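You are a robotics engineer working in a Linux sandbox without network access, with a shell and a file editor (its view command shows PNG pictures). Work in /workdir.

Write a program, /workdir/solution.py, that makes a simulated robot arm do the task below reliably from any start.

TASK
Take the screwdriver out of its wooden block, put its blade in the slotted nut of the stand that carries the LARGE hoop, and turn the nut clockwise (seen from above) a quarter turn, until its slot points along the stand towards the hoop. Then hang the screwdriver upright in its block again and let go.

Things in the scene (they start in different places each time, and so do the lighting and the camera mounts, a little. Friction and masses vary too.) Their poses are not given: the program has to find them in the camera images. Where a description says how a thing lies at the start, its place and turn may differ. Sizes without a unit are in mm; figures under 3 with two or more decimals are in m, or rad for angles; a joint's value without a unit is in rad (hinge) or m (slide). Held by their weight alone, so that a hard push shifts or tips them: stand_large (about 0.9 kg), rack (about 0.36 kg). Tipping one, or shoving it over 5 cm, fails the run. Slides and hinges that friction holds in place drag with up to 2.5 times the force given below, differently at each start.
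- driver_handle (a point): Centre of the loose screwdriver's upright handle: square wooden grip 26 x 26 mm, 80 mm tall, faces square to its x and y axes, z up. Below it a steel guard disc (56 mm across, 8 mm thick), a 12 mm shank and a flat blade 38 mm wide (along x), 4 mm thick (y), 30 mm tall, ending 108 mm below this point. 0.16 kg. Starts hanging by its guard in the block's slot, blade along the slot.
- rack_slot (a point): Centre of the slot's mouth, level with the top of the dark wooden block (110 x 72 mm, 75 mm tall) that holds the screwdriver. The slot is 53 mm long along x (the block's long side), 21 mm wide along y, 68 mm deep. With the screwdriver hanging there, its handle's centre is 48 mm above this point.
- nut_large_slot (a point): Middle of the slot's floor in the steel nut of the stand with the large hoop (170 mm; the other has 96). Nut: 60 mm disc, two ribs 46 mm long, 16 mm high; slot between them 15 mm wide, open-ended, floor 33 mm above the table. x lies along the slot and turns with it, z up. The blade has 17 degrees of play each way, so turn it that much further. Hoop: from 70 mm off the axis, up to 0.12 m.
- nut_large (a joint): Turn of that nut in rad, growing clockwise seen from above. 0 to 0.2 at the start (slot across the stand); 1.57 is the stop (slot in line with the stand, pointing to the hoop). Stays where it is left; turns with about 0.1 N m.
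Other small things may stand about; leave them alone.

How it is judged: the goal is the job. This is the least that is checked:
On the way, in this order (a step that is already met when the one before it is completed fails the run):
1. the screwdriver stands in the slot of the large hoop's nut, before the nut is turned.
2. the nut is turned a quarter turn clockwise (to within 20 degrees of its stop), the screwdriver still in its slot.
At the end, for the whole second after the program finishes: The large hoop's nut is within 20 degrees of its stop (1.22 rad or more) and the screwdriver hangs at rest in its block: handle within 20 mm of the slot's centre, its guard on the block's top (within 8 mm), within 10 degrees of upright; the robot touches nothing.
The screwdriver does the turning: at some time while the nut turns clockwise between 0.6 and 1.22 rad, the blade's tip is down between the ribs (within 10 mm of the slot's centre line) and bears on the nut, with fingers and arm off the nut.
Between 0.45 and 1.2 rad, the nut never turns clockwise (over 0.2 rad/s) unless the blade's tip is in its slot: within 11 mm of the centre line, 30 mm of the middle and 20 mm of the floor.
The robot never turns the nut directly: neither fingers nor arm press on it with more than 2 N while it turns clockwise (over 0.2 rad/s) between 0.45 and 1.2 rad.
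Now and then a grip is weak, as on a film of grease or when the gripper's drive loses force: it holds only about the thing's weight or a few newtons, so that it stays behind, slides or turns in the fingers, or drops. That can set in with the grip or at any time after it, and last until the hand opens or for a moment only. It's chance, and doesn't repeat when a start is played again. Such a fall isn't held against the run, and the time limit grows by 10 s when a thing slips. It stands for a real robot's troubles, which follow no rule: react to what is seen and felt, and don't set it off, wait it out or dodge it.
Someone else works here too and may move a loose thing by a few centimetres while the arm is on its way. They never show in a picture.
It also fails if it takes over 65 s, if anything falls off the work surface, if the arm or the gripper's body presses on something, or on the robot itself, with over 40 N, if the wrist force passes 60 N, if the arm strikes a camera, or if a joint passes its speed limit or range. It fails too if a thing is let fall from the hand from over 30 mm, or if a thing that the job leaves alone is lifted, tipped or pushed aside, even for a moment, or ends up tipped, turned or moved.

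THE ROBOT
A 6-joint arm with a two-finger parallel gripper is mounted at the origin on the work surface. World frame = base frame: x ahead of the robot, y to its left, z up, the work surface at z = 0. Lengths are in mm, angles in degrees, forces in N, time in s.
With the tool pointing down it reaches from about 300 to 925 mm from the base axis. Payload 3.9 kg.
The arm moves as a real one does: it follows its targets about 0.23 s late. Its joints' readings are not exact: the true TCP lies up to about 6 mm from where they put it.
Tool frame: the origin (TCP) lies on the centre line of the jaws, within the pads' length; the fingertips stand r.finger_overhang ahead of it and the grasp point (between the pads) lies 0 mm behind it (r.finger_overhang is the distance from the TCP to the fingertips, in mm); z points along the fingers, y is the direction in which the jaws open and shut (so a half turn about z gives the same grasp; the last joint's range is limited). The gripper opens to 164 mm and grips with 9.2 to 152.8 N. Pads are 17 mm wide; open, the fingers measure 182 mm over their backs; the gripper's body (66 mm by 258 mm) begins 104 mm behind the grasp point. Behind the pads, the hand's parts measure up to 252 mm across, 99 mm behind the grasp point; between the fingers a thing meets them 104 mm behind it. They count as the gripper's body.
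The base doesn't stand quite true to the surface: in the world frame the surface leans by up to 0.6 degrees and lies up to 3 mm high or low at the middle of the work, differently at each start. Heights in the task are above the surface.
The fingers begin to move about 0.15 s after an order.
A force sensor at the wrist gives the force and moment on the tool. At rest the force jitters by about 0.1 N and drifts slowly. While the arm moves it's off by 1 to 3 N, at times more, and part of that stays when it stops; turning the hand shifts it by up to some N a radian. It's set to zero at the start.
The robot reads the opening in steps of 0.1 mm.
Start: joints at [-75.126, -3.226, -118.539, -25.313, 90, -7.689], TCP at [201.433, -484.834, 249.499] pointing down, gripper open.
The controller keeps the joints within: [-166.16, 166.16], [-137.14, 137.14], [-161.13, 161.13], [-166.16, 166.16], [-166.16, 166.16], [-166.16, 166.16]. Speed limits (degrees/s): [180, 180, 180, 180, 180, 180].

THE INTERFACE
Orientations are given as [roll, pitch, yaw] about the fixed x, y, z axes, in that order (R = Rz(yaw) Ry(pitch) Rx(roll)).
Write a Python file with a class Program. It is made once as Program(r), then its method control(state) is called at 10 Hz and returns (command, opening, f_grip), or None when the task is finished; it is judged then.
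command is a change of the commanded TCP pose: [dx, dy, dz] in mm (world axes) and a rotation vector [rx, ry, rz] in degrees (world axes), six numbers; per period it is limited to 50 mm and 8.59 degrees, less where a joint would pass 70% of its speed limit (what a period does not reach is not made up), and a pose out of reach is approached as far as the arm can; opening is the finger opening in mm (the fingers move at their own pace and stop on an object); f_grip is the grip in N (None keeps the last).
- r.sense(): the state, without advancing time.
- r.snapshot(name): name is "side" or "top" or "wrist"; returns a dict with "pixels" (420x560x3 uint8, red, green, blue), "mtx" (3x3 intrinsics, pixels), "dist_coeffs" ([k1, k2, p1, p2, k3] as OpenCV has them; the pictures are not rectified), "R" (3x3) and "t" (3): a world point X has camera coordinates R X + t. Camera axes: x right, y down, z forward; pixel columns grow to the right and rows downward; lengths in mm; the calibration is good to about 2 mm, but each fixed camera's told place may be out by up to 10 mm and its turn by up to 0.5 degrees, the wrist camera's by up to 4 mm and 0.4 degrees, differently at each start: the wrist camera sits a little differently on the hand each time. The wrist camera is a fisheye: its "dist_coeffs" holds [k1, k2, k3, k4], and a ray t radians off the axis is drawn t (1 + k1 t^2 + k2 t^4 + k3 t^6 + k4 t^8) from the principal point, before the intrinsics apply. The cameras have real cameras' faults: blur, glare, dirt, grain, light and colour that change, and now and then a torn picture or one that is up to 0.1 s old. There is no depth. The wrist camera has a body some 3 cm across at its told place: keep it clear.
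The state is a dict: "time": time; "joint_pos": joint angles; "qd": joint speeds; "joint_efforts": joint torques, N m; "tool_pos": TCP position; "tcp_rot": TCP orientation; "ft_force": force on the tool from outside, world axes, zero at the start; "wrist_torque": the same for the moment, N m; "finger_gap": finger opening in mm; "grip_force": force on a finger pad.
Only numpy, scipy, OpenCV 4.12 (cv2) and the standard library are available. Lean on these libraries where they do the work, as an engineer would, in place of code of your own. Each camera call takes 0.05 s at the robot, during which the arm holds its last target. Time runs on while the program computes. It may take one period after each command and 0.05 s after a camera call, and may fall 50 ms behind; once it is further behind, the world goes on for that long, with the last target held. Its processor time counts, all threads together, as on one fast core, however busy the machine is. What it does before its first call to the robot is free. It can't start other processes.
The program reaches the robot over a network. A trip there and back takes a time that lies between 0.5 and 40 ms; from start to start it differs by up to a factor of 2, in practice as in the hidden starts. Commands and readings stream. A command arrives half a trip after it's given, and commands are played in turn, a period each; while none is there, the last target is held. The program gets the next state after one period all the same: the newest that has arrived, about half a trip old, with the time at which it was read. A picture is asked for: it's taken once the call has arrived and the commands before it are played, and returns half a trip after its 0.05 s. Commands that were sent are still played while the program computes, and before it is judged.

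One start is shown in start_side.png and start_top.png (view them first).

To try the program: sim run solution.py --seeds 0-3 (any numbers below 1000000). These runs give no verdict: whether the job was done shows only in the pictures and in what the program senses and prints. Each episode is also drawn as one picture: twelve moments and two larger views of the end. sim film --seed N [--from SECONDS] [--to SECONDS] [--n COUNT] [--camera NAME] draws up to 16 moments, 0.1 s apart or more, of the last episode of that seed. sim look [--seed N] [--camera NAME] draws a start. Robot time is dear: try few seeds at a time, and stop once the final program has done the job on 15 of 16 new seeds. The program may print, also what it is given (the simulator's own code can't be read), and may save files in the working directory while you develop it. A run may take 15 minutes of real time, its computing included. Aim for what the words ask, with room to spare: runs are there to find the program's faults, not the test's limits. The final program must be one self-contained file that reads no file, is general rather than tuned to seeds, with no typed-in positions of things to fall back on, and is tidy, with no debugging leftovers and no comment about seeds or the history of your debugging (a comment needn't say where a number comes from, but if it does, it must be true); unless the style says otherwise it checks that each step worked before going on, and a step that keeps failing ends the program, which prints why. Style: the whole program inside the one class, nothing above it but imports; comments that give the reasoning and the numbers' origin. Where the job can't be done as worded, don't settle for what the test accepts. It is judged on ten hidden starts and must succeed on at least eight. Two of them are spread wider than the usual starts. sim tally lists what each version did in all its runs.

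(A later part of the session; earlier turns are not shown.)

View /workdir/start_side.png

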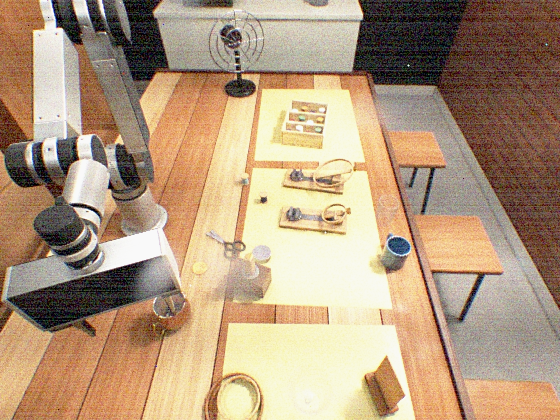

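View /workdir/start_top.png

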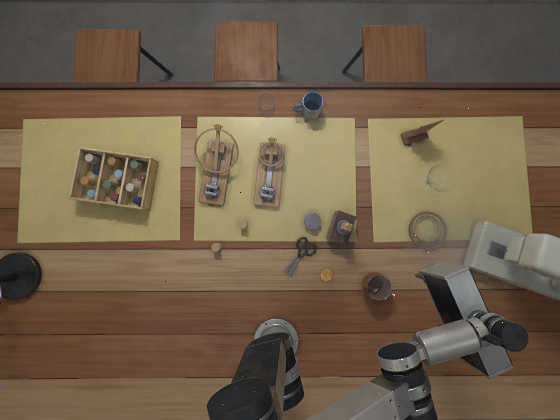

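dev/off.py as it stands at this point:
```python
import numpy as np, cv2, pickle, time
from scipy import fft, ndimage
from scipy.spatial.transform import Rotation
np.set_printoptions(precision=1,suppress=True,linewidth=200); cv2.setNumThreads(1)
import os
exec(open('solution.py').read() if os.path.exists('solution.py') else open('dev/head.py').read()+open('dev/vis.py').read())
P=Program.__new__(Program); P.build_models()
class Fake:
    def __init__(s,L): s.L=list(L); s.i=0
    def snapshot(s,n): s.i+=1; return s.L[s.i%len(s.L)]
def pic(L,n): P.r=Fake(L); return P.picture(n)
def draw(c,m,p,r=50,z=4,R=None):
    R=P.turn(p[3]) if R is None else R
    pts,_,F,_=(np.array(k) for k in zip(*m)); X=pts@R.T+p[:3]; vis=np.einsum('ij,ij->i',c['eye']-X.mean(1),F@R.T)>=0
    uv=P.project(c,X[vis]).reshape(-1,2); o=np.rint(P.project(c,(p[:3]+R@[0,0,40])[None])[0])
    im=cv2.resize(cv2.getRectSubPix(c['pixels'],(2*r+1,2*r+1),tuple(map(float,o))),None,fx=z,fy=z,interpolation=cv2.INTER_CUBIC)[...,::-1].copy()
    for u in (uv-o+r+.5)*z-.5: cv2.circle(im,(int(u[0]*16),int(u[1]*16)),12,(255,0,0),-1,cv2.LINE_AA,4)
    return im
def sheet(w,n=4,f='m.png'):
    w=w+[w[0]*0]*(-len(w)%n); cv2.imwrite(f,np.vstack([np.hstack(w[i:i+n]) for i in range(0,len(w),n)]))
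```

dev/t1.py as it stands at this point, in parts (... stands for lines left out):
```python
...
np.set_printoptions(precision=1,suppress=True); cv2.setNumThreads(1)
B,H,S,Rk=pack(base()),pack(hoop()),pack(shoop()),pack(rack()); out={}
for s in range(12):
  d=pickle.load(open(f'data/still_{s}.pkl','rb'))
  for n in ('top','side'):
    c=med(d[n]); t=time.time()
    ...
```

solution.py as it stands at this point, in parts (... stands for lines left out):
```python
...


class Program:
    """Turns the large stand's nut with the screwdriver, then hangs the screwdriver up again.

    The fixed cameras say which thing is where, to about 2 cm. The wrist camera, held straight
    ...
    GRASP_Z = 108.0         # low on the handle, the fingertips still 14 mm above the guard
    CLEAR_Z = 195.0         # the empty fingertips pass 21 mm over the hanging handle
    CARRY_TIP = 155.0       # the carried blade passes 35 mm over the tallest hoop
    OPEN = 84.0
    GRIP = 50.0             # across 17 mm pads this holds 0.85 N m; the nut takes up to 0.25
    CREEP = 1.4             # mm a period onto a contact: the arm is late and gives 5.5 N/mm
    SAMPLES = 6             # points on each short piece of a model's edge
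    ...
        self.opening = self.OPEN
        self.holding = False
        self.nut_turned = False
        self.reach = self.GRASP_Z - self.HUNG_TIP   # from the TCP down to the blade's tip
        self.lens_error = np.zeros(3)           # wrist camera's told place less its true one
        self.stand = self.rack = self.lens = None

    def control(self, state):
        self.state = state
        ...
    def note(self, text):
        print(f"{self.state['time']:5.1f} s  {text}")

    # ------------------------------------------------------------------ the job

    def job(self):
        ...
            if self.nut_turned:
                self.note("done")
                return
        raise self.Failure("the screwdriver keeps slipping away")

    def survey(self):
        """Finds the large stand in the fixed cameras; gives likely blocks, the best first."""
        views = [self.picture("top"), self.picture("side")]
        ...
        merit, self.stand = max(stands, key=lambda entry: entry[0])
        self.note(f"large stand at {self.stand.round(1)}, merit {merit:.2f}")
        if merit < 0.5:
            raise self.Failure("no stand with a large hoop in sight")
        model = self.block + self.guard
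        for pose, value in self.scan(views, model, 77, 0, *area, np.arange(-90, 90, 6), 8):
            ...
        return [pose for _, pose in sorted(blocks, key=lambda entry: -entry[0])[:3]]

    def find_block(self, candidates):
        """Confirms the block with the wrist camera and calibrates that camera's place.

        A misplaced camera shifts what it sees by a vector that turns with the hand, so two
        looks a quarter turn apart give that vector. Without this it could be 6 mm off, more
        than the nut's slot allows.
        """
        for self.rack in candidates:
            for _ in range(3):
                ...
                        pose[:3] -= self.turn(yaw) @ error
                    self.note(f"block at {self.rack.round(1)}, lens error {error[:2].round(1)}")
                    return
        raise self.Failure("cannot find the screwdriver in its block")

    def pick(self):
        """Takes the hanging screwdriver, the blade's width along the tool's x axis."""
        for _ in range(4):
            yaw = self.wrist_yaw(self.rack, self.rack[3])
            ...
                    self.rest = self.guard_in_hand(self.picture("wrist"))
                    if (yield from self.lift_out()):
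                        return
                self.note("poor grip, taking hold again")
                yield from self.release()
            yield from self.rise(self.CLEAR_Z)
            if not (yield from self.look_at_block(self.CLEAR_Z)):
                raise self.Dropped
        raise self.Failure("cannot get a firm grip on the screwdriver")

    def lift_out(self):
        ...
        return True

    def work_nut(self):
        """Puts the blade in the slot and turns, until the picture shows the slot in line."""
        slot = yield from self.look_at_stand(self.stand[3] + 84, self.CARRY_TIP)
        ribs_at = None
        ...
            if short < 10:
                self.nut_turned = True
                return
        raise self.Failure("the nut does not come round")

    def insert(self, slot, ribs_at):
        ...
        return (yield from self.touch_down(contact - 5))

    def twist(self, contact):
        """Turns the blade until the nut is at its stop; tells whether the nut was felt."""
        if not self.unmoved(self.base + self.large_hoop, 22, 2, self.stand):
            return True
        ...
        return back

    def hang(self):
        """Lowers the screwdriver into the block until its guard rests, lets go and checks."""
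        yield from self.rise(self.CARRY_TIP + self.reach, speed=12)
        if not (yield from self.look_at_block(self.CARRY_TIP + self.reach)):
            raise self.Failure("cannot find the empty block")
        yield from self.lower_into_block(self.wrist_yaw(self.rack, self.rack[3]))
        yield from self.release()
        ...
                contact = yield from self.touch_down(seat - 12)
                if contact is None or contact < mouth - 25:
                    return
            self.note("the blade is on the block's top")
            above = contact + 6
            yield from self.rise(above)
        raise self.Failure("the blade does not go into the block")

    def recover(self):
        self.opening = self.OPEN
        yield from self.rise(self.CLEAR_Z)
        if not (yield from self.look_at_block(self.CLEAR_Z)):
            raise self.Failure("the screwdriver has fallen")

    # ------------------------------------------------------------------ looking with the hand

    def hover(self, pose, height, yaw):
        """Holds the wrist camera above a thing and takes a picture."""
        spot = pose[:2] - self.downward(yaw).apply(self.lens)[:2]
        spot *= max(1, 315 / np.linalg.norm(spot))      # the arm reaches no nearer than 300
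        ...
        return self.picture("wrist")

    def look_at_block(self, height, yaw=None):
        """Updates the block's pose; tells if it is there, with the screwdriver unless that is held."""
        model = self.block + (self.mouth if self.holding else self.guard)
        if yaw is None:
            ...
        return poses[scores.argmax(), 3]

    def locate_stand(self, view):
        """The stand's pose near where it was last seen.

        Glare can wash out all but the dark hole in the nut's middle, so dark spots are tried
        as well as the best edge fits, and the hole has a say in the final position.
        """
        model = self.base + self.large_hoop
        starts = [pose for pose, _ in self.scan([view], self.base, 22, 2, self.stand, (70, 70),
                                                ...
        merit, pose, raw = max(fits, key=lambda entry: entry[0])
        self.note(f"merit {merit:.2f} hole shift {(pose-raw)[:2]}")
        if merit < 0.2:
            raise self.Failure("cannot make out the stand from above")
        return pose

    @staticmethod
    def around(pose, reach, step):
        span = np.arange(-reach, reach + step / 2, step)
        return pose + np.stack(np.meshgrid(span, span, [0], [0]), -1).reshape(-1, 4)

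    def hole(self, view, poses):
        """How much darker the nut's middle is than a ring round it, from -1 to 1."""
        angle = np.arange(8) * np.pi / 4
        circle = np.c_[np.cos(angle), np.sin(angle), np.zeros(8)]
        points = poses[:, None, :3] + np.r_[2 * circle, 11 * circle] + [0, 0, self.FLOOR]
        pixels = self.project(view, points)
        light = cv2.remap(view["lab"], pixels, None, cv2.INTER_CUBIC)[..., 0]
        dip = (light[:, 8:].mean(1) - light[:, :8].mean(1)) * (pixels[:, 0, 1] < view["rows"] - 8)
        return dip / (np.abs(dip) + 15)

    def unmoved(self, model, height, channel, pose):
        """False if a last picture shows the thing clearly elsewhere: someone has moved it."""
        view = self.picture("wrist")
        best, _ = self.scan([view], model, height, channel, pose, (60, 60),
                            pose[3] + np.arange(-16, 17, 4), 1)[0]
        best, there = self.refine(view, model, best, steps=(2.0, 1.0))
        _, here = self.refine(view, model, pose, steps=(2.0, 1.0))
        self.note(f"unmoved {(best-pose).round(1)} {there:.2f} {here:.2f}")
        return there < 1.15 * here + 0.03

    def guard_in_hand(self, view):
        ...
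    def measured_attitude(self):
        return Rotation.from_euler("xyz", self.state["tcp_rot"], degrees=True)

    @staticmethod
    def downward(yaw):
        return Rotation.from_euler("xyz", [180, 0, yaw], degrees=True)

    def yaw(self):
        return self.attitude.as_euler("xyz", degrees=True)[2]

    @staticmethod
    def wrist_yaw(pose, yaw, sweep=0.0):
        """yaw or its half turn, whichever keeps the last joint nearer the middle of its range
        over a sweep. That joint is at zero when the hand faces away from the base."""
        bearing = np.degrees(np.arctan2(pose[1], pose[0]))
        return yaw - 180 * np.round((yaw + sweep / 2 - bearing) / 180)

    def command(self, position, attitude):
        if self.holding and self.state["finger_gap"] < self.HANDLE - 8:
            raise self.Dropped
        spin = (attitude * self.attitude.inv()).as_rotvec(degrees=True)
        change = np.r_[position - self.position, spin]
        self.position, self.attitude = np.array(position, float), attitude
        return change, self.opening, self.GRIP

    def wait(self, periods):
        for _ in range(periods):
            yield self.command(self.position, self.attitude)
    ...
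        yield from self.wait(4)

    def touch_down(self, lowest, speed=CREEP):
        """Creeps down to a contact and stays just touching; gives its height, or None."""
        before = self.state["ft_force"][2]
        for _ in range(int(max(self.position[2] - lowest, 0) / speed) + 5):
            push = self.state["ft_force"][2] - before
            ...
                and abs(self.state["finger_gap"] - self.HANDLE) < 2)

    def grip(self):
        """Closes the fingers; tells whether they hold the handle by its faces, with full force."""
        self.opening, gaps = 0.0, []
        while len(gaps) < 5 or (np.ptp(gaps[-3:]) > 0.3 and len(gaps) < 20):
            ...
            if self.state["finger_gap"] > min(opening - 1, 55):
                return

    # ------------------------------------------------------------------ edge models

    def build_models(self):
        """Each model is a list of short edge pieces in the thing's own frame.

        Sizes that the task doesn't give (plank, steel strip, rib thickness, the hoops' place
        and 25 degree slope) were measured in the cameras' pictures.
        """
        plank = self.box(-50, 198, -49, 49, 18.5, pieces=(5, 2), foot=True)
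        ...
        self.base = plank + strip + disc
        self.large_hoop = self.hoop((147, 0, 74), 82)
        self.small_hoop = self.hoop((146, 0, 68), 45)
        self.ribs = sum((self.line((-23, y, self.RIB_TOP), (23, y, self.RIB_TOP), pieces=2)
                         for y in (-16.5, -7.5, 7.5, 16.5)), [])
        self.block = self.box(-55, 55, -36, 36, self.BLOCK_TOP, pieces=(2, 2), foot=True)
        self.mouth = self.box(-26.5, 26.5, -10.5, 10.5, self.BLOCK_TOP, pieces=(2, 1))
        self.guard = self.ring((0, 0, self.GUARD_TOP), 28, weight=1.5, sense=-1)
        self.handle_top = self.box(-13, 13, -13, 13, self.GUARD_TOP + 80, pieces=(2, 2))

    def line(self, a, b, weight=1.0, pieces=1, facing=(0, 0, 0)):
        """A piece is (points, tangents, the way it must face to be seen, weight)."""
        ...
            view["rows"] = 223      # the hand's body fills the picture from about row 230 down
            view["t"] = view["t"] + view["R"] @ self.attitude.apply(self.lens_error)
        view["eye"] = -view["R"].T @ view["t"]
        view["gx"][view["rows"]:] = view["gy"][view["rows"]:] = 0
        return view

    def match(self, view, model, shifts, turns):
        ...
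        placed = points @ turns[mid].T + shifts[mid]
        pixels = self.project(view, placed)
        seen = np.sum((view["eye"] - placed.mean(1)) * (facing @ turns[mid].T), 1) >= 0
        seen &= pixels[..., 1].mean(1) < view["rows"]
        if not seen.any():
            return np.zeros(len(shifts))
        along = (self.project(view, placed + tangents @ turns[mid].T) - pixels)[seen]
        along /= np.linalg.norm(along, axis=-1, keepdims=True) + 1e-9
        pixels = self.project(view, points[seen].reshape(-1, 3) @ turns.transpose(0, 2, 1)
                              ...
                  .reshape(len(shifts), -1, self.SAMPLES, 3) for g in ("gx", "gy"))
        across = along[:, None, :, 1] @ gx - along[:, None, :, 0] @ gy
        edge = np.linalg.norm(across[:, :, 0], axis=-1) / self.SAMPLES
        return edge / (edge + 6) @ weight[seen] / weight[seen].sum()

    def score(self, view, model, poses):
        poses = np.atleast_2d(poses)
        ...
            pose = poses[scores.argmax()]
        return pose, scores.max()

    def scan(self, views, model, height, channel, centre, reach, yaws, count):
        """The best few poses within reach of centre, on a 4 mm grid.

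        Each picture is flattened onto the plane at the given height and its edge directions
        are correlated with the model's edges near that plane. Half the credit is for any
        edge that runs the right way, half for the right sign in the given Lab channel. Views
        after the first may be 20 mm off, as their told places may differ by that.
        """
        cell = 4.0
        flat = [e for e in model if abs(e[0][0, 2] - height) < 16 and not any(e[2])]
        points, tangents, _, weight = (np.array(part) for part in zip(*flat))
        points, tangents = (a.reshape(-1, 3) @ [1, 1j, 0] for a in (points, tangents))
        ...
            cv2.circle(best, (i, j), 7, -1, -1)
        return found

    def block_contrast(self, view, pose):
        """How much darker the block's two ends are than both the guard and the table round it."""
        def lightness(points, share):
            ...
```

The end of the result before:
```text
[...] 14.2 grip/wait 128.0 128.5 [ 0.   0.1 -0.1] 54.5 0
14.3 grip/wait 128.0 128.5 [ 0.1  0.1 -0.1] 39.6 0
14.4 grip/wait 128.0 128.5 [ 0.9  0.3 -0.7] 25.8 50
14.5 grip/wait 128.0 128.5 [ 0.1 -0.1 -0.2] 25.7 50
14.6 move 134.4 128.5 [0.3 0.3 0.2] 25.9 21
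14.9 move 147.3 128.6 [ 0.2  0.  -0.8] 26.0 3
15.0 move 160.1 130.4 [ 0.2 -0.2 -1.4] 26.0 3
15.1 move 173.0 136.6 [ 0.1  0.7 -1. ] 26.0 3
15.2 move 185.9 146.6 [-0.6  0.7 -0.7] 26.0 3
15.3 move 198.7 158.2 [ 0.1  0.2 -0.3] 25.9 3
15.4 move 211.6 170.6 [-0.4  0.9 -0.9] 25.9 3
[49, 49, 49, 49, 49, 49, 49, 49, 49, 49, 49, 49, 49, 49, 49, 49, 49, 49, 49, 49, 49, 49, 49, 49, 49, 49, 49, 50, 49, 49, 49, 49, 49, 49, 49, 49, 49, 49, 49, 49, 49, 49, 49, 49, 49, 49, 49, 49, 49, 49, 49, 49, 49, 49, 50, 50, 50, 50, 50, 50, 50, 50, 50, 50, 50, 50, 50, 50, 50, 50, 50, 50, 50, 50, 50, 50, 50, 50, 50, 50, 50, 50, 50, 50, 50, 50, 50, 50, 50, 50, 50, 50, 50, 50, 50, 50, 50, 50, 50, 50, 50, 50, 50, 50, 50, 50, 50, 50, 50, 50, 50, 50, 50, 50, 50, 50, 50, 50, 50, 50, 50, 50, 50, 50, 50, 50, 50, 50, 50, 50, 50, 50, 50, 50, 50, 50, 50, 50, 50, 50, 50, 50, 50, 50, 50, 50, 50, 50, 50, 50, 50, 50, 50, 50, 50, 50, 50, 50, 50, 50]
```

```bash
cd /workdir; cat > dev/t5.py <<'E'
from off import *
def view(c):
    P.attitude=Rotation.identity(); P.lens_error=np.zeros(3); return pic([c],'wrist')
M=[e for e in P.ring((0,0,83),28,1.,12) if e[0][:,0].mean()>0]+P.line((13,-13,83),(13,13,83),1.5,2)+P.line((13,-13,163),(13,13,163),1.5,2)
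for y in (-13,13): M+=P.line((13,y,83),(13,y,163),.3,3)
def sc(v,st,q):
    A=Rotation.from_euler('xyz',st['tcp_rot'],degrees=True)*Rotation.from_euler('x',180,degrees=True)
    T=(A*Rotation.from_rotvec(np.outer(q[:,3],[0,1,0]),degrees=True)).as_matrix()
    sh=st['tool_pos']+A.apply(np.c_[q[:,:2],0*q[:,0]])-T[:,:,2]*(108.5+q[:,2:3])
    return P.match(v,M,sh,T)
def grid(*a): return np.stack(np.meshgrid(*a,indexing='ij'),-1).reshape(-1,4).astype(float)
for s in list(range(9))+['h9','h10','h11']:
    L,S=pickle.load(open(f'data/r_{s}.pkl','rb')); ref=None; o=[]
    for tag,n,st,c,i in L:
        if n!='wrist' or not i['holding']: continue
        v=view(c)
        if ref is None:
            q=grid(np.arange(-5,5.1,.5),np.arange(-3,3.1,.5),0,0); r=sc(v,st,q); ref=q[r.argmax()]; o.append('ref %s %.2f'%(ref[:2],r.max())); continue
        q=ref+grid(0,0,np.arange(-8,65,4),np.arange(-20,21,2)); r=sc(v,st,q); r0=sc(v,st,ref+grid([-1,0,1],0,0,0)).max()
        o.append('%d,%d %.2f/%.2f|'%(*q[r.argmax()][2:],r.max(),r0))
    print(s,*o)
E
python3 dev/t5.py
```

```text
0 ref [0.5 1. ] 0.57 64,20 0.29/0.10| 64,20 0.39/0.26| 64,20 0.43/0.32| 64,10 0.48/0.43| 64,20 0.39/0.27| 60,20 0.43/0.35| 64,10 0.48/0.46| 64,20 0.39/0.28| 60,20 0.36/0.19| 60,20 0.40/0.30|
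1 ref [-0.5  0.5] 0.48 28,6 0.56/0.63| 28,6 0.54/0.62| 20,6 0.43/0.49| 24,6 0.49/0.56| 20,6 0.48/0.54|
2 ref [-1.  3.] 0.35 24,2 0.49/0.60| 20,4 0.53/0.64| 12,6 0.43/0.49| 16,4 0.47/0.58| 20,4 0.51/0.62|
3 ref [-0.5 -0.5] 0.60 60,8 0.59/0.68| 20,4 0.58/0.67| 20,4 0.55/0.64| 28,20 0.44/0.51| 16,6 0.51/0.61| 16,6 0.55/0.65|
4 ref [-1.  0.] 0.55 20,6 0.58/0.69| 16,6 0.56/0.67| 16,6 0.46/0.53| 12,6 0.53/0.64| 16,6 0.55/0.66|
5 ref [0.5 0.5] 0.49 12,2 0.60/0.64| 8,2 0.57/0.61| 8,2 0.45/0.47| 24,8 0.53/0.57| 20,6 0.50/0.54|
6 ref [-3.   0.5] 0.41 28,6 0.53/0.55| 28,6 0.63/0.64| 20,6 0.47/0.48| 16,6 0.49/0.51| 12,4 0.49/0.52|
7 ref [-1.5  0.5] 0.62 24,8 0.54/0.62| 16,6 0.64/0.64| 64,12 0.42/0.46| 16,6 0.55/0.66| 16,6 0.54/0.65|
8 ref [-1. -1.] 0.55 20,6 0.54/0.56| 16,6 0.56/0.57| 12,8 0.45/0.48| 16,8 0.49/0.58| 20,6 0.56/0.58| 12,8 0.45/0.48| 16,6 0.51/0.58| 20,6 0.53/0.60|
h9 ref [1.  0.5] 0.38 16,6 0.34/0.36| 32,2 0.41/0.41|
h10 ref [0.5 0. ] 0.58 12,6 0.50/0.58| 36,4 0.58/0.59| 36,4 0.58/0.58| 36,0 0.66/0.44| 32,0 0.65/0.43| 12,12 0.58/0.41| 16,12 0.58/0.42| 28,20 0.44/0.52| 24,20 0.48/0.57| 16,6 0.48/0.57| 8,8 0.52/0.60|
h11 ref [-1.5  0.5] 0.57 20,6 0.55/0.56| 32,2 0.62/0.57|
```

```bash
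cd /workdir; python3 - <<'E'
s=open('solution.py').read()
s=s.replace('''        seen &= pixels[..., 1].mean(1) < view["rows"]
        if not seen.any():
            return np.zeros(len(shifts))
''','')
s=s.replace('''        return edge / (edge + 6) @ weight[seen] / weight[seen].sum()
''','''        rows = pixels[..., 1].reshape(*edge.shape, -1).max(-1)
        weight = weight[seen] * np.clip(view["rows"] - rows, 0, 1)
        return (edge / (edge + 6) * weight).sum(1) / (weight.sum(1) + 1)
''')
s=s.replace('''        view["gx"][view["rows"]:] = view["gy"][view["rows"]:] = 0
''','')
open('solution.py','w').write(s)
E
python3 dev/t5.py
```

```text
0 ref [0.  1.5] 0.57 64,20 0.30/0.09| 64,20 0.41/0.25| 60,20 0.46/0.29| -8,6 0.50/0.43| 64,20 0.41/0.27| 44,20 0.47/0.32| 0,8 0.50/0.45| 64,20 0.41/0.27| 64,20 0.37/0.20| 44,20 0.42/0.28|
1 ref [-1.   0.5] 0.47 12,4 0.64/0.63| 16,4 0.63/0.62| 8,2 0.49/0.48| 0,-2 0.57/0.56| 8,2 0.54/0.54|
2 ref [-1.  3.] 0.35 4,-2 0.60/0.59| 4,-2 0.64/0.64| 4,0 0.49/0.49| -4,-2 0.58/0.58| -4,-4 0.62/0.61|
3 ref [-0.5 -0.5] 0.60 4,4 0.68/0.68| 8,2 0.67/0.66| 0,0 0.64/0.64| 4,-2 0.51/0.51| -4,0 0.60/0.60| 0,2 0.64/0.64|
4 ref [-1.  0.] 0.54 8,4 0.69/0.69| 8,4 0.67/0.66| 0,4 0.53/0.53| -8,-2 0.63/0.63| -4,-2 0.66/0.65|
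5 ref [0. 1.] 0.50 8,2 0.66/0.66| 4,2 0.63/0.63| 8,2 0.48/0.48| 0,2 0.60/0.60| 0,2 0.55/0.56|
6 ref [-3.   1.5] 0.42 4,0 0.57/0.57| 4,0 0.65/0.65| 8,6 0.47/0.47| 0,0 0.50/0.50| -4,0 0.50/0.49|
7 ref [-1.5  0.5] 0.62 4,6 0.64/0.62| 8,4 0.65/0.64| 40,20 0.45/0.46| -4,2 0.66/0.66| 0,2 0.64/0.64|
8 ref [-1.5 -1. ] 0.55 0,0 0.59/0.59| 0,0 0.60/0.60| 8,6 0.49/0.50| -4,0 0.60/0.60| 0,0 0.60/0.60| -4,0 0.49/0.49| -4,0 0.59/0.60| -4,0 0.61/0.61|
h9 ref [1.  0.5] 0.38 0,0 0.38/0.38| 12,-2 0.44/0.40|
h10 ref [0.5 0. ] 0.57 -8,0 0.59/0.58| 16,0 0.63/0.59| 16,0 0.62/0.58| 36,0 0.66/0.42| 32,0 0.64/0.42| -8,8 0.60/0.40| 8,14 0.58/0.40| -8,-18 0.54/0.51| -8,-10 0.58/0.56| -8,-4 0.58/0.57| -4,4 0.61/0.60|
h11 ref [-1.5  0.5] 0.58 4,2 0.57/0.57| 20,0 0.63/0.58|
```

```bash
cd /workdir; cat > dev/job.py <<'E'
    # ------------------------------------------------------------------ the job

    def job(self):
        self.position = np.array(self.state["tool_pos"], float)
        self.attitude = self.measured_attitude()
        shot = self.r.snapshot("wrist")
        self.lens = self.attitude.inv().apply(-shot["R"].T @ shot["t"] - self.position)
        yield self.command(self.position, self.downward(self.yaw()))
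        self.overview = [self.picture("top"), self.picture("side")]
        self.find_stand()
        yield from self.find_block()
        hanging = True
        for _ in range(6):
            try:
                if not hanging:
                    yield from self.recover()
                if not self.nut_turned:
                    yield from self.pick()
                    yield from self.work_nut()
                    yield from self.hang()
                self.note("done: the nut is turned and the screwdriver hangs in its block")
                return
            except self.Dropped:
                self.holding = hanging = False
                self.note("the screwdriver is neither held nor where it should be")
        raise self.Failure("the screwdriver keeps slipping away")

    def find_stand(self):
        """Of all that looks like a stand to the fixed cameras, takes the one whose hoop is large."""
        stands = []
        for pose, _ in self.scan(self.overview, self.base, self.TABLE, np.arange(-180, 180, 5), 7):
            merit, fits = 0, []
            for view in self.overview:
                near, _ = self.scan([view], self.base, self.near(pose, 24), pose[3] + np.arange(-16, 17, 4))[0]
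                starts = near + np.outer([-7, 0, 7], [0, 0, 0, 1])
                near, value = max((self.refine(view, self.base + self.large_hoop, start, (3.0, 1.2))
                                   for start in starts), key=lambda fit: fit[1])
                large, small = (self.score(view, hoop, near)[0] for hoop in (self.large_hoop, self.small_hoop))
                merit += value + large - small
                fits.append(near)
            stands.append((merit, fits[0]))
        merit, self.stand = max(stands, key=lambda entry: entry[0])
        self.note(f"DBG {[(round(float(m), 2), p[[0,1,3]].round().tolist()) for m, p in sorted(stands, key=lambda e: -e[0])[:3]]}")
        if merit < 0.55:
            raise self.Failure("no stand with a large hoop in sight")
        self.note(f"large stand at {self.words(self.stand)}")

    def likely_blocks(self):
        top, side = self.overview
        model, blocks = self.block + self.guard, []
        for pose, value in self.scan(self.overview, model, self.TABLE, np.arange(-90, 90, 6), 8):
            aside, _ = self.scan([side], model, self.near(pose, 24), [pose[3]])[0]
            blocks.append((value + self.block_contrast(top, pose) / 2 + self.block_contrast(side, aside) / 4, pose))
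        self.note(f"DBG {[(round(float(m), 2), p[[0,1,3]].round().tolist()) for m, p in sorted(blocks, key=lambda e: -e[0])[:3]]}")
        return [pose for _, pose in sorted(blocks, key=lambda entry: -entry[0])[:3]]

    def find_block(self):
        """Confirms the block with the wrist camera and calibrates that camera's place.

        A misplaced camera shifts what it sees by a vector that turns with the hand, so two
        looks a quarter turn apart give that vector. Without this it could be 6 mm off, more
        than the nut's slot allows.
        """
        for self.rack in self.likely_blocks():
            for _ in range(3):
                yaw = self.wrist_yaw(self.rack, self.rack[3])
                across = self.wrist_yaw(self.rack, yaw + 90)
                if not (yield from self.look_at_block(self.CLEAR_Z, across)):
                    break
                first = self.rack
                if not (yield from self.look_at_block(self.CLEAR_Z, yaw)):
                    break
                spread = (self.turn(across) - self.turn(yaw))[:2, :2]
                error = np.append(np.linalg.solve(spread, (first - self.rack)[:2]), 0)
                if np.linalg.norm(error) < 8:   # otherwise the block was moved in between
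                    self.lens_error = self.downward(0).inv().apply(error)
                    self.rack[:3] -= self.turn(yaw) @ error
                    self.driver = self.rack     # it starts in the middle of the slot
                    self.note(f"block at {self.words(self.rack)}")
                    self.note(f"DBG lens {error.round(1)}")
                    return
        raise self.Failure("cannot find the screwdriver in its block")

    def pick(self):
        """Takes the hanging screwdriver, the blade's width along the tool's x axis."""
        for _ in range(4):
            yaw = self.wrist_yaw(self.rack, self.rack[3])
            yield from self.move([*self.driver[:2], self.CLEAR_Z], yaw, settle=False)
            clear = yield from self.move([*self.driver[:2], self.GRASP_Z], speed=12, limit=8)
            if clear and self.unmoved(self.block + self.guard, self.rack):
                if (yield from self.grip()):
                    self.reach = self.full_reach = self.state["tool_pos"][2] - self.HUNG_TIP
                    self.learn_hold(self.picture("wrist"))
                    if (yield from self.lift(self.CARRY_TIP)):
                        return
                self.note("poor grip, taking hold again")
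                yield from self.release()
            yield from self.rise(self.CLEAR_Z)
            if not (yield from self.look_at_block(self.CLEAR_Z)):
                raise self.Dropped
        raise self.Failure("cannot get a firm grip on the screwdriver")

    def lift(self, tip_height):
        """Lifts the screwdriver straight up. If the grip is felt to give way, or the handle is
        seen to have slid, sets it back where it came from and gives False."""
        start, reach = self.position.copy(), self.reach
        targets = list(self.path([*start[:2], tip_height + reach], self.attitude, 14))
        for target in targets + 4 * targets[-1:]:
            yield self.command(*target)
            if self.weak:
                yield from self.back_off(0)
                break
        else:
            self.check_slide(self.picture("wrist"))
            if self.reach == reach:
                return True
            yield from self.move(start + [0, 0, self.reach - reach + 20], speed=12, limit=8)
        yield from self.touch_down(start[2], press=8)
        return False

    def work_nut(self):
        """Puts the blade in the slot and turns, until the picture shows the slot in line."""
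        slot = yield from self.look_at_stand(self.CARRY_TIP, self.stand[3] + 84)
        ribs_at = None
        for _ in range(4):
            slot = yield from self.look_at_stand(self.LOOK_TIP, slot)
            contact = yield from self.insert(slot, ribs_at)
            if contact is None:
                yield from self.rise(self.LOOK_TIP + self.reach)
                continue
            # Turning without resistance means that this contact was the top of a rib.
            ribs_at = None if (yield from self.twist()) else contact
            for _ in range(3):
                if (yield from self.lift(self.LOOK_TIP)):
                    break
                yield from self.regrip()
            slot = yield from self.look_at_stand(self.LOOK_TIP)
            self.note(f"the slot is {slot - self.stand[3]:.0f} degrees from its stop")
            if slot - self.stand[3] < 10:
                self.nut_turned = True
                return
        raise self.Failure("the nut does not come round")

    def insert(self, slot, ribs_at):
        """Lowers the blade to the slot's floor; gives the TCP's height there, or None if the
        nut is not where it was seen.

        A contact nearer the ribs' height than the floor's means either a rib or a screwdriver
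        that has slid down in the fingers. Touching to either side tells which.
        """
        depth = self.RIB_TOP - self.FLOOR
        floor = self.FLOOR + self.reach if ribs_at is None else ribs_at - depth
        above, first = floor + depth + 12 + self.doubt(), None
        model, across = self.base + self.large_hoop, self.turn(slot)[:2, 1]
        for tries, offset in enumerate([0, 6, -6, 0]):
            spot = self.stand[:2] + offset * across
            yield from self.move([*spot, self.position[2]], self.slot_yaw(slot), settle=False)
            yield from self.move([*spot, above], speed=10, limit=6)
            if tries == 0 and not self.unmoved(model, self.stand):
                return None
            contact = yield from self.touch_down(floor - 11 - self.doubt())
            if contact is None or not self.unmoved(model, self.stand):
                return None
            self.note(f"blade down, {contact - floor:.1f} mm above the expected floor")
            first = first or contact
            if contact < max(floor - self.doubt(), first - depth) + depth / 2 or tries == 3:
                if abs(contact - self.FLOOR - self.reach) > depth / 2:
                    self.reach = contact - self.FLOOR
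                return contact
            above = max(first + depth + 3, contact + 4) if self.doubt() else contact + 5
            yield from self.rise(above)

    def twist(self):
        """Turns the blade until the nut is at its stop; tells whether the nut was felt."""
        # One degree more than the play seats the nut against the stop.
        left = (self.yaw() - self.stand[3] + 45) % 180 - 45 + self.PLAY + 1
        force, torque = self.state["ft_force"], self.state["wrist_torque"][2]
        felt, turned, regrips = False, 0.0, 0
        while turned < left:
            if self.weak and regrips < 3:
                regrips += 1
                turned -= yield from self.unload()
                yield from self.regrip()
            resistance = self.state["wrist_torque"][2] - torque
            push = (self.state["ft_force"] - force) * [1, 1, 0]
            felt |= resistance > 0.05
            if resistance > 0.55 or np.linalg.norm(push) > 25 or (turned > 65 and not felt):
                break
            step = min(np.clip((left - turned) / 4, 1.0, 4.0), left - turned)
            turned += step
            # Giving way to a side force keeps the blade on the nut's axis.
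            give = 0.03 * (push - np.clip(push, -2, 2))
            yield self.command(self.position + give, self.downward(self.yaw() - step))
        else:
            yield from self.wait(4)
        yield from self.unload()
        if self.weak:
            yield from self.regrip()
        return felt

    def unload(self):
        """Turns back within the play, which frees the blade; gives the angle turned back."""
        back = (self.state["tcp_rot"][2] + self.PLAY - 4 - self.yaw()) % 360
        yield from self.move(self.position, self.yaw() + back)
        return back

    def regrip(self):
        """Takes a fresh hold, low on the handle, while the screwdriver stands in the nut's slot.
        The fingers open only enough to let go, so that it can lean on them but not topple."""
        self.note("the grip gave way, taking hold again in the nut's slot")
        yield from self.release(self.HANDLE + 9)
        yield from self.move([*self.position[:2], self.FLOOR + self.full_reach], speed=10, limit=8)
        yield from self.grip()
        if not self.holding:
            raise self.Dropped
        self.reach = self.full_reach

    def hang(self):
        """Lowers the screwdriver into the block until its guard rests, lets go and checks."""
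        yield from self.rise(self.CARRY_TIP + self.reach, speed=12)
        if not (yield from self.look_at_block(self.CARRY_TIP + self.reach)):
            raise self.Failure("cannot find the empty block")
        yield from self.move([*self.rack[:2], self.position[2]], self.wrist_yaw(self.rack, self.rack[3]), settle=False)
        yield from self.lower_into_block()
        yield from self.release()
        yield from self.rise(self.CLEAR_Z)
        if not (yield from self.look_at_block(self.CLEAR_Z)):
            raise self.Dropped

    def lower_into_block(self):
        """From straight above. If the blade lands on the block's top, tries a little to each side."""
        mouth, seat = self.BLOCK_TOP + self.reach, self.HUNG_TIP + self.reach
        centre, doubt = self.position[:2], self.doubt()
        above = mouth + 12 + doubt
        for offset in (0, 0), (10, 0), (-10, 0), (0, 8), (0, -8), (20, 0), (-20, 0):
            spot = centre + self.turn(self.rack[3])[:2, :2] @ offset
            yield from self.move([*spot, self.position[2]], settle=False)
            yield from self.move([*spot, above], speed=12, limit=6)
            contact = yield from self.touch_down(mouth - 10 - doubt)
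            if contact is None:
                if not doubt:
                    yield from self.move([*spot, seat + 14], speed=6, limit=6, settle=False)
                contact = yield from self.touch_down(seat - 12 - doubt)
                self.note(f"DBG seat {contact and round(contact - seat, 1)}")
                return
            self.note("the blade is on the block's top")
            above = contact + 6
            yield from self.rise(above)
        raise self.Failure("the blade does not go into the block")

    def recover(self):
        self.opening = self.OPEN
        yield from self.rise(self.CLEAR_Z)
        if not (yield from self.look_at_block(self.CLEAR_Z)):
            raise self.Failure("the screwdriver has fallen")

    # ------------------------------------------------------------------ looking with the hand

    def hover(self, pose, height, yaw):
        """Holds the wrist camera above a thing and takes a picture."""
        spot = pose[:2] - self.downward(yaw).apply(self.lens)[:2]
        spot *= max(1, 315 / np.linalg.norm(spot))      # the arm reaches no nearer than 300
        yield from self.move([*spot, height], yaw)
        view = self.picture("wrist")
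        if self.holding:
            self.check_slide(view)
        return view

    def look_at_block(self, height, yaw=None):
        """Updates the block's pose; tells if it is there, with the screwdriver unless that is held."""
        model = self.block + (self.mouth if self.holding else self.guard)
        if yaw is None:
            yaw = self.wrist_yaw(self.rack, self.rack[3])
        for _ in range(3):
            view = yield from self.hover(self.rack, height, yaw)
            pose, value = self.scan([view], model, self.near(self.rack, 70), self.rack[3] + np.arange(-30, 31, 5))[0]
            self.note(f"DBG block {self.words(pose)} {value:.2f} lit {self.guard_contrast(view, pose):.2f}")
            if value < 0.25:
                return False
            pose, _ = self.refine(view, model, pose)
            shift, self.rack = np.linalg.norm((pose - self.rack)[:2]), pose
            if shift < 25:      # near enough to straight below the camera
                break
        if self.holding:
            return True
        self.driver, _ = self.refine(view, self.guard + self.handle_top, pose, (2.0, 1.0), turning=False)
        return self.guard_contrast(view, pose) > 0.13

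    def look_at_stand(self, tip_height, slot=None):
        """Updates the stand's pose and gives the heading of the nut's slot. If that is roughly
        known, looks with the hand already turned for it."""
        for _ in range(3):
            yaw = self.yaw() if slot is None else self.slot_yaw(slot)
            view = yield from self.hover(self.stand, tip_height + self.reach, yaw)
            pose = self.locate_stand(view)
            shift, self.stand = np.linalg.norm((pose - self.stand)[:2]), pose
            if shift < 25:
                break
        self.note(f"DBG stand {pose.round(1)} slot {self.slot_heading(view) - pose[3]:.0f}")
        return self.slot_heading(view)

    def locate_stand(self, view):
        """The stand's pose near where it was last seen.

        Glare can wash out all but the dark hole in the nut's middle, so dark spots are tried
        as well as the best edge fits, and the hole has a say in the final position.
        """
        model = self.base + self.large_hoop
        starts = [pose for pose, _ in self.scan([view], self.base, self.near(self.stand, 70),
                                                self.stand[3] + np.arange(-24, 25, 4), 2)]
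        for reach in 16, 64:
            poses = self.around(self.stand, reach, 2.0)
            starts.append(poses[self.hole(view, poses).argmax()])
        fits = []
        for start in starts:
            pose, _ = self.refine(view, model, start, (2.0, 0.8))
            poses = self.around(pose, 4, 0.5)
            merit = self.score(view, model, poses) + 0.3 * self.hole(view, poses)
            fits.append((merit.max(), poses[merit.argmax()]))
        merit, pose = max(fits, key=lambda entry: entry[0])
        self.note(f"DBG merit {merit:.2f}")
        if merit < 0.2:
            raise self.Failure("cannot make out the stand from above")
        return pose

    def hole(self, view, poses):
        """How much darker the nut's middle is than a ring round it, from -1 to 1."""
        points = poses[:, None, :3] + np.r_[self.circle(2, self.FLOOR, 8), self.circle(11, self.FLOOR, 8)]
        light = self.lightness(view, points)
        dip = light[:, 8:].mean(1) - light[:, :8].mean(1)
        dip *= self.project(view, points[:, 0])[:, 1] < view["rows"] - 8
        return dip / (np.abs(dip) + 15)

    def slot_heading(self, view):
        """The ribs make stripes: averaged along them, the nut's picture varies most across them."""
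        headings = self.stand[3] + np.arange(-15.0, 106.0)      # the nut's range, and some more
        across, along = np.mgrid[-20:21:2, -16:17:2]
        patch = np.c_[along.ravel(), across.ravel(), np.full(along.size, (self.FLOOR + self.RIB_TOP) / 2)]
        light = self.lightness(view, patch @ self.turn(headings).transpose(0, 2, 1) + self.stand[:3])
        profiles = light.reshape(-1, *along.shape).mean(2)
        return headings[ndimage.gaussian_filter1d((np.diff(profiles) ** 2).mean(1), 3).argmax()]

    def unmoved(self, model, pose):
        """False if a last picture shows the thing clearly elsewhere: someone has moved it."""
        view = self.picture("wrist")
        best, _ = self.scan([view], model, self.near(pose, 60), pose[3] + np.arange(-16, 17, 4))[0]
        best, there = self.refine(view, model, best, (2.0, 1.0))
        _, here = self.refine(view, model, pose, (1.2, 0.6))
        self.note(f"DBG unmoved {(best-pose).round(1)} {there:.2f} {here:.2f}")
        return there < max(here + 0.04, 0.3) or np.linalg.norm((best - pose)[:2]) < 8

    def held_scores(self, view, offsets):
        """Edge scores for the screwdriver at offsets from the nominal hold, in the hand's upright axes."""
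        turn = self.turn(self.state["tcp_rot"][2])
        shifts = self.state["tool_pos"] + (offsets - [0, 0, self.GRASP_Z]) @ turn.T
        return self.match(view, self.held, shifts, np.tile(turn, (len(shifts), 1, 1)))

    def learn_hold(self, view):
        offsets = self.around(np.zeros(4), 3, 0.5)[:, :3]
        self.hold = offsets[self.held_scores(view, offsets).argmax()]

    def check_slide(self, view):
        """Notes it if the handle has plainly slid down the fingers. The camera looks nearly
        along it, so this is good to only about 10 mm; touch settles the rest."""
        slides, sideways = np.meshgrid(np.arange(0, 65, 4), [-1, 0, 1])
        offsets = self.hold + np.c_[sideways.ravel(), np.zeros(slides.size), -slides.ravel()]
        scores = self.held_scores(view, offsets).reshape(slides.shape).max(0)
        slide, known = slides[0, scores.argmax()], self.reach - self.full_reach
        self.note(f"DBG slide {slide} {scores.max():.2f} {scores[0]:.2f}")
        if slide > known + 10 and scores.max() > max(0.52, scores[0] + 0.035):
            self.note(f"the handle has slid about {slide} mm")
            self.reach, self.weak = self.full_reach + slide, True

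    def doubt(self):
        """How far the tip may be from where it is thought to be, in height."""
        return 16 if self.weak else 0

    # ------------------------------------------------------------------ moving and gripping

    def measured_attitude(self):
        return Rotation.from_euler("xyz", self.state["tcp_rot"], degrees=True)

    @staticmethod
    def downward(yaw):
        return Rotation.from_euler("xyz", [180, 0, yaw], degrees=True)

    def yaw(self):
        return self.attitude.as_euler("xyz", degrees=True)[2]

    @staticmethod
    def wrist_yaw(pose, yaw, sweep=0.0):
        """yaw or its half turn, whichever keeps the last joint nearer the middle of its range
        over a sweep. That joint is near zero when the hand's x axis points away from the base."""
        bearing = np.degrees(np.arctan2(pose[1], pose[0]))
        return yaw - 180 * np.round((yaw + sweep / 2 - bearing) / 180)

    def slot_yaw(self, slot):
        return self.wrist_yaw(self.stand, slot, sweep=self.stand[3] - self.PLAY - slot)

    def command(self, position, attitude):
        """One period's order. Every order passes here, so this is where the grip is watched."""
        if self.holding:
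            gap = self.state["finger_gap"]
            if gap < self.HANDLE - 8:
                raise self.Dropped
            self.weak |= self.slack() or abs(gap - self.HANDLE) > 2
        spin = (attitude * self.attitude.inv()).as_rotvec(degrees=True)
        change = np.r_[position - self.position, spin]
        self.position, self.attitude = np.array(position, float), attitude
        return change, self.opening, self.HARD_GRIP if self.holding and self.weak else self.GRIP

    def slack(self):
        return self.state["grip_force"] < 0.8 * self.GRIP

    def wait(self, periods):
        for _ in range(periods):
            yield self.command(self.position, self.attitude)

    def path(self, goal, attitude, speed):
        """Poses a period apart, on an arc round the base so that they stay within reach."""
        def polar(p):
            return np.array([np.hypot(p[0], p[1]), np.arctan2(p[1], p[0]), p[2]])

        start, end, first = polar(self.position), polar(goal), self.attitude
        spin = (attitude * first.inv()).as_rotvec(degrees=True)
        # The hand turns the way that the last joint can, which may be the long way round.
        headings = [(a.as_euler("zxy", degrees=True)[0] + np.degrees(p[1]) + 180) % 360
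                    for a, p in ((first, start), (attitude, end))]
        if abs(spin[2] - np.degrees(end[1] - start[1]) + headings[1] - headings[0]) > 180:
            spin *= 1 - 360 / np.linalg.norm(spin)
        length = np.linalg.norm((end - start) * [1, max(start[0], end[0]), 1])
        angle = np.linalg.norm(spin)
        # An even pace smoothed over a short ramp keeps the acceleration near 1 m/s^2.
        periods = int(np.ceil(max(length / speed, angle / 8, np.sqrt(length / 10), 1)))
        ramp = int(np.clip(np.ceil(max(length, 3 * angle) / periods / 10), 1, 4))
        for share in np.cumsum(np.convolve(np.ones(periods), np.ones(ramp))) / (periods * ramp):
            radius, bearing, z = start + share * (end - start)
            yield (np.array([radius * np.cos(bearing), radius * np.sin(bearing), z]),
                   Rotation.from_rotvec(share * spin, degrees=True) * first)

    def move(self, goal, yaw=None, speed=36, limit=None, settle=True, attitude=None):
        """Moves the TCP at up to speed mm a period. With a limit, stops at that upward force
        in N and gives False."""
        if attitude is None:
            attitude = self.attitude if yaw is None else self.downward(yaw)
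        before = self.state["ft_force"][2]
        targets = list(self.path(goal, attitude, speed))
        for i, target in enumerate(targets + targets[-1:] * (8 if settle else 0)):
            if limit and self.state["ft_force"][2] - before > limit:
                yield from self.back_off(4)
                return False
            if i > len(targets) and self.arrived():
                break
            yield self.command(*target)
        return True

    def arrived(self):
        lag = (self.measured_attitude() * self.attitude.inv()).magnitude()
        return np.linalg.norm(self.state["tool_pos"] - self.position) < 2 and lag < 0.01

    def rise(self, height, speed=25):
        yield from self.move([*self.position[:2], max(height, self.position[2])], speed=speed, settle=False)

    def back_off(self, gap):
        """Takes back the part of the orders that the late arm has not yet carried out."""
        yield self.command(np.append(self.position[:2], self.state["tool_pos"][2] + gap), self.attitude)
        yield from self.wait(4)

    def touch_down(self, lowest, press=2.5):
        """Creeps down to a contact and stays just touching; gives its height, or None.
        A slack grip may be lowered faster: the handle slides before the force can grow."""
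        before, late = self.state["ft_force"][2], 5
        while late:
            if self.state["ft_force"][2] - before > press:
                contact = self.state["tool_pos"][2]
                yield from self.back_off(0.7)
                return contact
            pace = self.CREEP * (2.5 if self.holding and self.slack() else 1)
            down = np.clip(self.position[2] - lowest, 0, pace)
            late -= down < 0.01
            yield self.command(self.position - [0, 0, down], self.attitude)
        return None

    def grip(self):
        """Closes the fingers; tells whether they hold the handle by its faces, with full force."""
        self.opening, gaps = 0.0, []
        while len(gaps) < 5 or (np.ptp(gaps[-3:]) > 0.3 and len(gaps) < 20):
            yield from self.wait(1)
            gaps.append(self.state["finger_gap"])
        self.holding = gaps[-1] > self.HANDLE - 8
        self.weak = self.slack() or abs(gaps[-1] - self.HANDLE) > 2
        return not self.weak

    def release(self, opening=OPEN):
        self.holding, self.opening = False, opening
        for _ in range(15):
            yield from self.wait(1)
            if self.state["finger_gap"] > min(opening - 1, 55):
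                return
        raise self.Failure("the fingers do not open")

E
python3 - <<'E'
s=open('solution.py').read()
head=s[:s.index("    # ------------------------------------------------------------------ the job")]
vis=s[s.index("    # ------------------------------------------------------------------ edge models"):]
head=head.replace("    OPEN = 84.0\n","    LOOK_TIP = 105.0        # the blade's height for a close look at the nut\n    OPEN = 96.0             # leaves 35 mm each side of the handle\n")
head=head.replace("    CREEP =","    HARD_GRIP = 150.0       # all the gripper has, once a grip is felt to give way\n    CREEP =")
head=head.replace("    SAMPLES =","    TABLE = (580, 0), (330, 600)    # centre and half sizes of the area searched, the arm's reach\n    SAMPLES =")
head=head.replace("""        self.reach = self.GRASP_Z - self.HUNG_TIP   # from the TCP down to the blade's tip
        self.lens_error = np.zeros(3)           # wrist camera's told place less its true one
        self.stand = self.rack = self.lens = None
""","""        self.weak = False                       # the present grip has given way at some time
        self.reach = self.full_reach = None     # TCP down to the blade's tip: now, and as gripped
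        self.hold = None                        # the handle's offset in the hand, as gripped
        self.lens = None                        # the wrist camera's told place in the tool frame
        self.lens_error = np.zeros(3)           # that less its true place
        self.overview = None                    # the fixed cameras' first pictures
        self.stand = self.rack = self.driver = None
""")
head+='''    @staticmethod
    def words(pose):
        return f"({pose[0]:.0f}, {pose[1]:.0f}) mm, turned {pose[3]:.0f} degrees"

'''
a=vis.index("        self.ribs ="); b=vis.index("        self.block =")
vis=vis[:a]+vis[b:]
vis=vis.replace("(plank, steel strip, rib thickness, the hoops' place\n        and 25 degree slope)","(plank, steel strip, the hoops' place and their\n        25 degree slope)")
vis=vis.replace('''        self.handle_top = self.box(-13, 13, -13, 13, self.GUARD_TOP + 80, pieces=(2, 2))
''','''        low, high = self.GUARD_TOP, self.GUARD_TOP + 80
        self.handle_top = 2 * self.box(-13, 13, -13, 13, high, pieces=(2, 2))
        # What the wrist camera sees of a held screwdriver: the near half of guard and handle.
        self.held = [piece for piece in self.ring((0, 0, low), 28, pieces=12) if piece[0][:, 0].mean() > 0]
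        for side, z in (-13, low), (13, high):
            self.held += self.line((13, -13, z), (13, 13, z), 1.5, 2)
            self.held += self.line((13, side, low), (13, side, high), 0.3, 3)
''')
vis=vis.replace('''    def scan(self, views, model, height, channel, centre, reach, yaws, count):
        """The best few poses within reach of centre, on a 4 mm grid.

        Each picture is flattened onto the plane at the given height and its edge directions
        are correlated with the model's edges near that plane. Half the credit is for any
        edge that runs the right way, half for the right sign in the given Lab channel. Views
        after the first may be 20 mm off, as their told places may differ by that.
        """
        cell = 4.0
''','''    @staticmethod
    def near(pose, reach):
        return pose[:2], (reach, reach)

    @staticmethod
    def around(pose, reach, step):
        span = np.arange(-reach, reach + step / 2, step)
        return pose + np.stack(np.meshgrid(span, span, [0], [0]), -1).reshape(-1, 4)

    def scan(self, views, model, area, yaws, count=1):
        """The best few poses in an area, on a 4 mm grid, each with its score.

        Each picture is flattened onto the plane of the model's first edge, and its edge
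        directions are correlated with the model's edges near that plane. Half the credit is for
        any edge that runs the right way, half for the right sign: the block is darker than the
        table, and low things of wood and steel are less yellow. Views after the first may be
        20 mm off, as the cameras' told places may disagree by that much.
        """
        cell, (centre, reach) = 4.0, area
        height = model[0][0][0, 2] + 3
        channel = 0 if height > self.BLOCK_TOP else 2       # Lab: lightness or yellowness
''')
a=vis.index("    def block_contrast")
vis=vis[:a]+'''    @staticmethod
    def circle(radius, height, count):
        angle = np.arange(count) * 2 * np.pi / count
        return np.c_[radius * np.cos(angle), radius * np.sin(angle), np.full(count, height)]

    def lightness(self, view, points):
        return cv2.remap(view["lab"], self.project(view, points), None, cv2.INTER_CUBIC)[..., 0]

    def block_lightness(self, view, pose, points):
        return self.lightness(view, points[None] @ self.turn(pose[3]).T + pose[:3]) + 10

    def block_contrast(self, view, pose):
        """How much darker the block's two ends are than both the guard and the table round it."""
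        guard, table, ends = (
            np.percentile(self.block_lightness(view, pose, points), share) for points, share in
            ((self.circle(22, self.GUARD_TOP, 24), 60), (self.circle(110, 0, 24), 60), (self.block_ends, 70)))
        return np.log(min(guard, table) / ends)

    def guard_contrast(self, view, pose):
        """How much lighter the block's middle is than its ends: a screwdriver is, a slot is not."""
        middle = np.array([(x, y, self.GUARD_TOP) for x in range(-18, 19, 6) for y in range(-12, 13, 6)])
        return np.log(self.block_lightness(view, pose, middle).mean()
                      / self.block_lightness(view, pose, self.block_ends).mean())
'''
vis=vis.replace('''        self.mouth =''','''        self.block_ends = np.array([(x, y, self.BLOCK_TOP) for x in (-46, -39, 39, 46) for y in range(-27, 28, 9)])
        self.mouth =''')
open('solution.py','w').write(head+open('dev/job.py').read()+vis)
E
cat > dev/t6.py <<'E'
from off import *
import sys,glob
P.state={'time':0}
if len(sys.argv)>1: D=[(s,[[k[3]] for k in pickle.load(open(f'data/r_{s}.pkl','rb'))[0][:2]]) for s in sys.argv[1:]]
else: D=[(s,[pickle.load(open(f'data/still_{s}.pkl','rb'))[n] for n in ('top','side')]) for s in range(12)]
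for s,d in D:
    P.overview=[pic(k,'top') for k in d]; t=time.process_time(); P.find_stand(); P.likely_blocks(); print(s,'%.2f'%(time.process_time()-t))
# heading logic
for p0,y0,p1,y1 in (((201,-484),-67,(400,400),100),((400,-400),-130,(400,400),130),((400,400),130,(400,-400),-130),((500,0),-100,(500,0),100),((500,0),10,(500,0),40)):
    P.position=np.r_[p0,200.]; P.attitude=P.downward(y0); print([round(a.as_euler('xyz',degrees=True)[2]) for p,a in P.path([*p1,200],P.downward(y1),36)][::3])
E
OMP_NUM_THREADS=1 python3 dev/t6.py | grep -v "large stand"
```

```text
  0.0 s  DBG [(1.46, [487.0, 119.0, -12.0]), (0.7, [441.0, -161.0, 94.0]), (0.69, [703.0, -226.0, -165.0])]
  0.0 s  DBG [(0.57, [440.0, 352.0, -24.0]), (0.45, [580.0, 536.0, -12.0]), (0.39, [432.0, -564.0, 12.0])]
0 1.19
  0.0 s  DBG [(1.43, [560.0, -343.0, 11.0]), (1.43, [560.0, -343.0, 11.0]), (0.57, [717.0, -53.0, 174.0])]
  0.0 s  DBG [(0.68, [432.0, 392.0, 6.0]), (0.48, [568.0, 544.0, -6.0]), (0.34, [568.0, 496.0, -12.0])]
1 1.07
  0.0 s  DBG [(1.53, [389.0, 321.0, -10.0]), (0.63, [680.0, -242.0, -180.0]), (0.61, [333.0, -21.0, -91.0])]
  0.0 s  DBG [(0.88, [524.0, -56.0, -12.0]), (0.47, [448.0, -584.0, 60.0]), (0.35, [328.0, -68.0, -90.0])]
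2 1.20
  0.0 s  DBG [(1.47, [467.0, -375.0, 1.0]), (1.47, [467.0, -375.0, 1.0]), (0.76, [332.0, -135.0, -92.0])]
  0.0 s  DBG [(0.56, [376.0, 344.0, 0.0]), (0.4, [572.0, 528.0, -6.0]), (0.4, [524.0, 512.0, 78.0])]
3 1.27
  0.0 s  DBG [(1.39, [578.0, 358.0, -10.0]), (1.35, [577.0, 358.0, -10.0]), (0.61, [688.0, -289.0, -180.0])]
  0.0 s  DBG [(0.86, [692.0, 96.0, 0.0]), (0.49, [568.0, 532.0, -6.0]), (0.36, [400.0, -592.0, 0.0])]
4 1.02
  0.0 s  DBG [(1.44, [588.0, -69.0, -6.0]), (1.44, [588.0, -69.0, -6.0]), (1.44, [588.0, -69.0, -6.0])]
  0.0 s  DBG [(0.89, [468.0, -348.0, -12.0]), (0.44, [572.0, 532.0, -12.0]), (0.36, [232.0, -500.0, -84.0])]
5 1.03
  0.0 s  DBG [(1.49, [442.0, 21.0, -2.0]), (1.49, [442.0, 21.0, -2.0]), (0.79, [589.0, 15.0, 178.0])]
  0.0 s  DBG [(0.93, [516.0, -208.0, 18.0]), (0.46, [392.0, -260.0, -24.0]), (0.43, [568.0, 532.0, -12.0])]
6 1.07
  0.0 s  DBG [(1.38, [665.0, -35.0, -7.0]), (1.37, [665.0, -35.0, -7.0]), (0.76, [603.0, -252.0, -160.0])]
  0.0 s  DBG [(0.65, [432.0, 312.0, -12.0]), (0.47, [572.0, 532.0, -6.0]), (0.4, [432.0, -564.0, -12.0])]
7 1.01
  0.0 s  DBG [(1.3, [502.0, 318.0, 7.0]), (0.58, [610.0, -20.0, 164.0]), (0.17, [475.0, 20.0, -16.0])]
  0.0 s  DBG [(0.84, [552.0, -348.0, -12.0]), (0.5, [572.0, 528.0, -12.0]), (0.45, [436.0, -576.0, 12.0])]
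8 0.81
  0.0 s  DBG [(1.43, [555.0, 44.0, 6.0]), (0.71, [658.0, -241.0, -164.0]), (0.7, [703.0, 59.0, -174.0])]
  0.0 s  DBG [(0.78, [600.0, 216.0, -18.0]), (0.49, [580.0, 536.0, -12.0]), (0.35, [452.0, -580.0, 30.0])]
9 1.02
  0.0 s  DBG [(1.48, [558.0, -60.0, -8.0]), (1.48, [558.0, -60.0, -8.0]), (0.66, [735.0, -120.0, 155.0])]
  0.0 s  DBG [(0.63, [556.0, 284.0, -6.0]), (0.47, [568.0, 540.0, -6.0]), (0.41, [600.0, -316.0, 0.0])]
10 1.06
  0.0 s  DBG [(1.35, [382.0, 397.0, -10.0]), (0.8, [356.0, -136.0, 114.0]), (0.54, [747.0, 1.0, -177.0])]
  0.0 s  DBG [(0.83, [512.0, -292.0, 0.0]), (0.44, [556.0, 532.0, -6.0]), (0.41, [508.0, -320.0, 0.0])]
11 1.03
[-66, -54, -37, -21, -5, 11, 27, 43, 60, 76, 92, 100]
[-131, -140, -152, -164, -176, 172, 160, 148, 136, 130]
[131, 140, 152, 164, 176, -172, -160, -148, -136, -130]
[-103, -123, -146, -169, 169, 146, 123, 103]
[13, 32]
```

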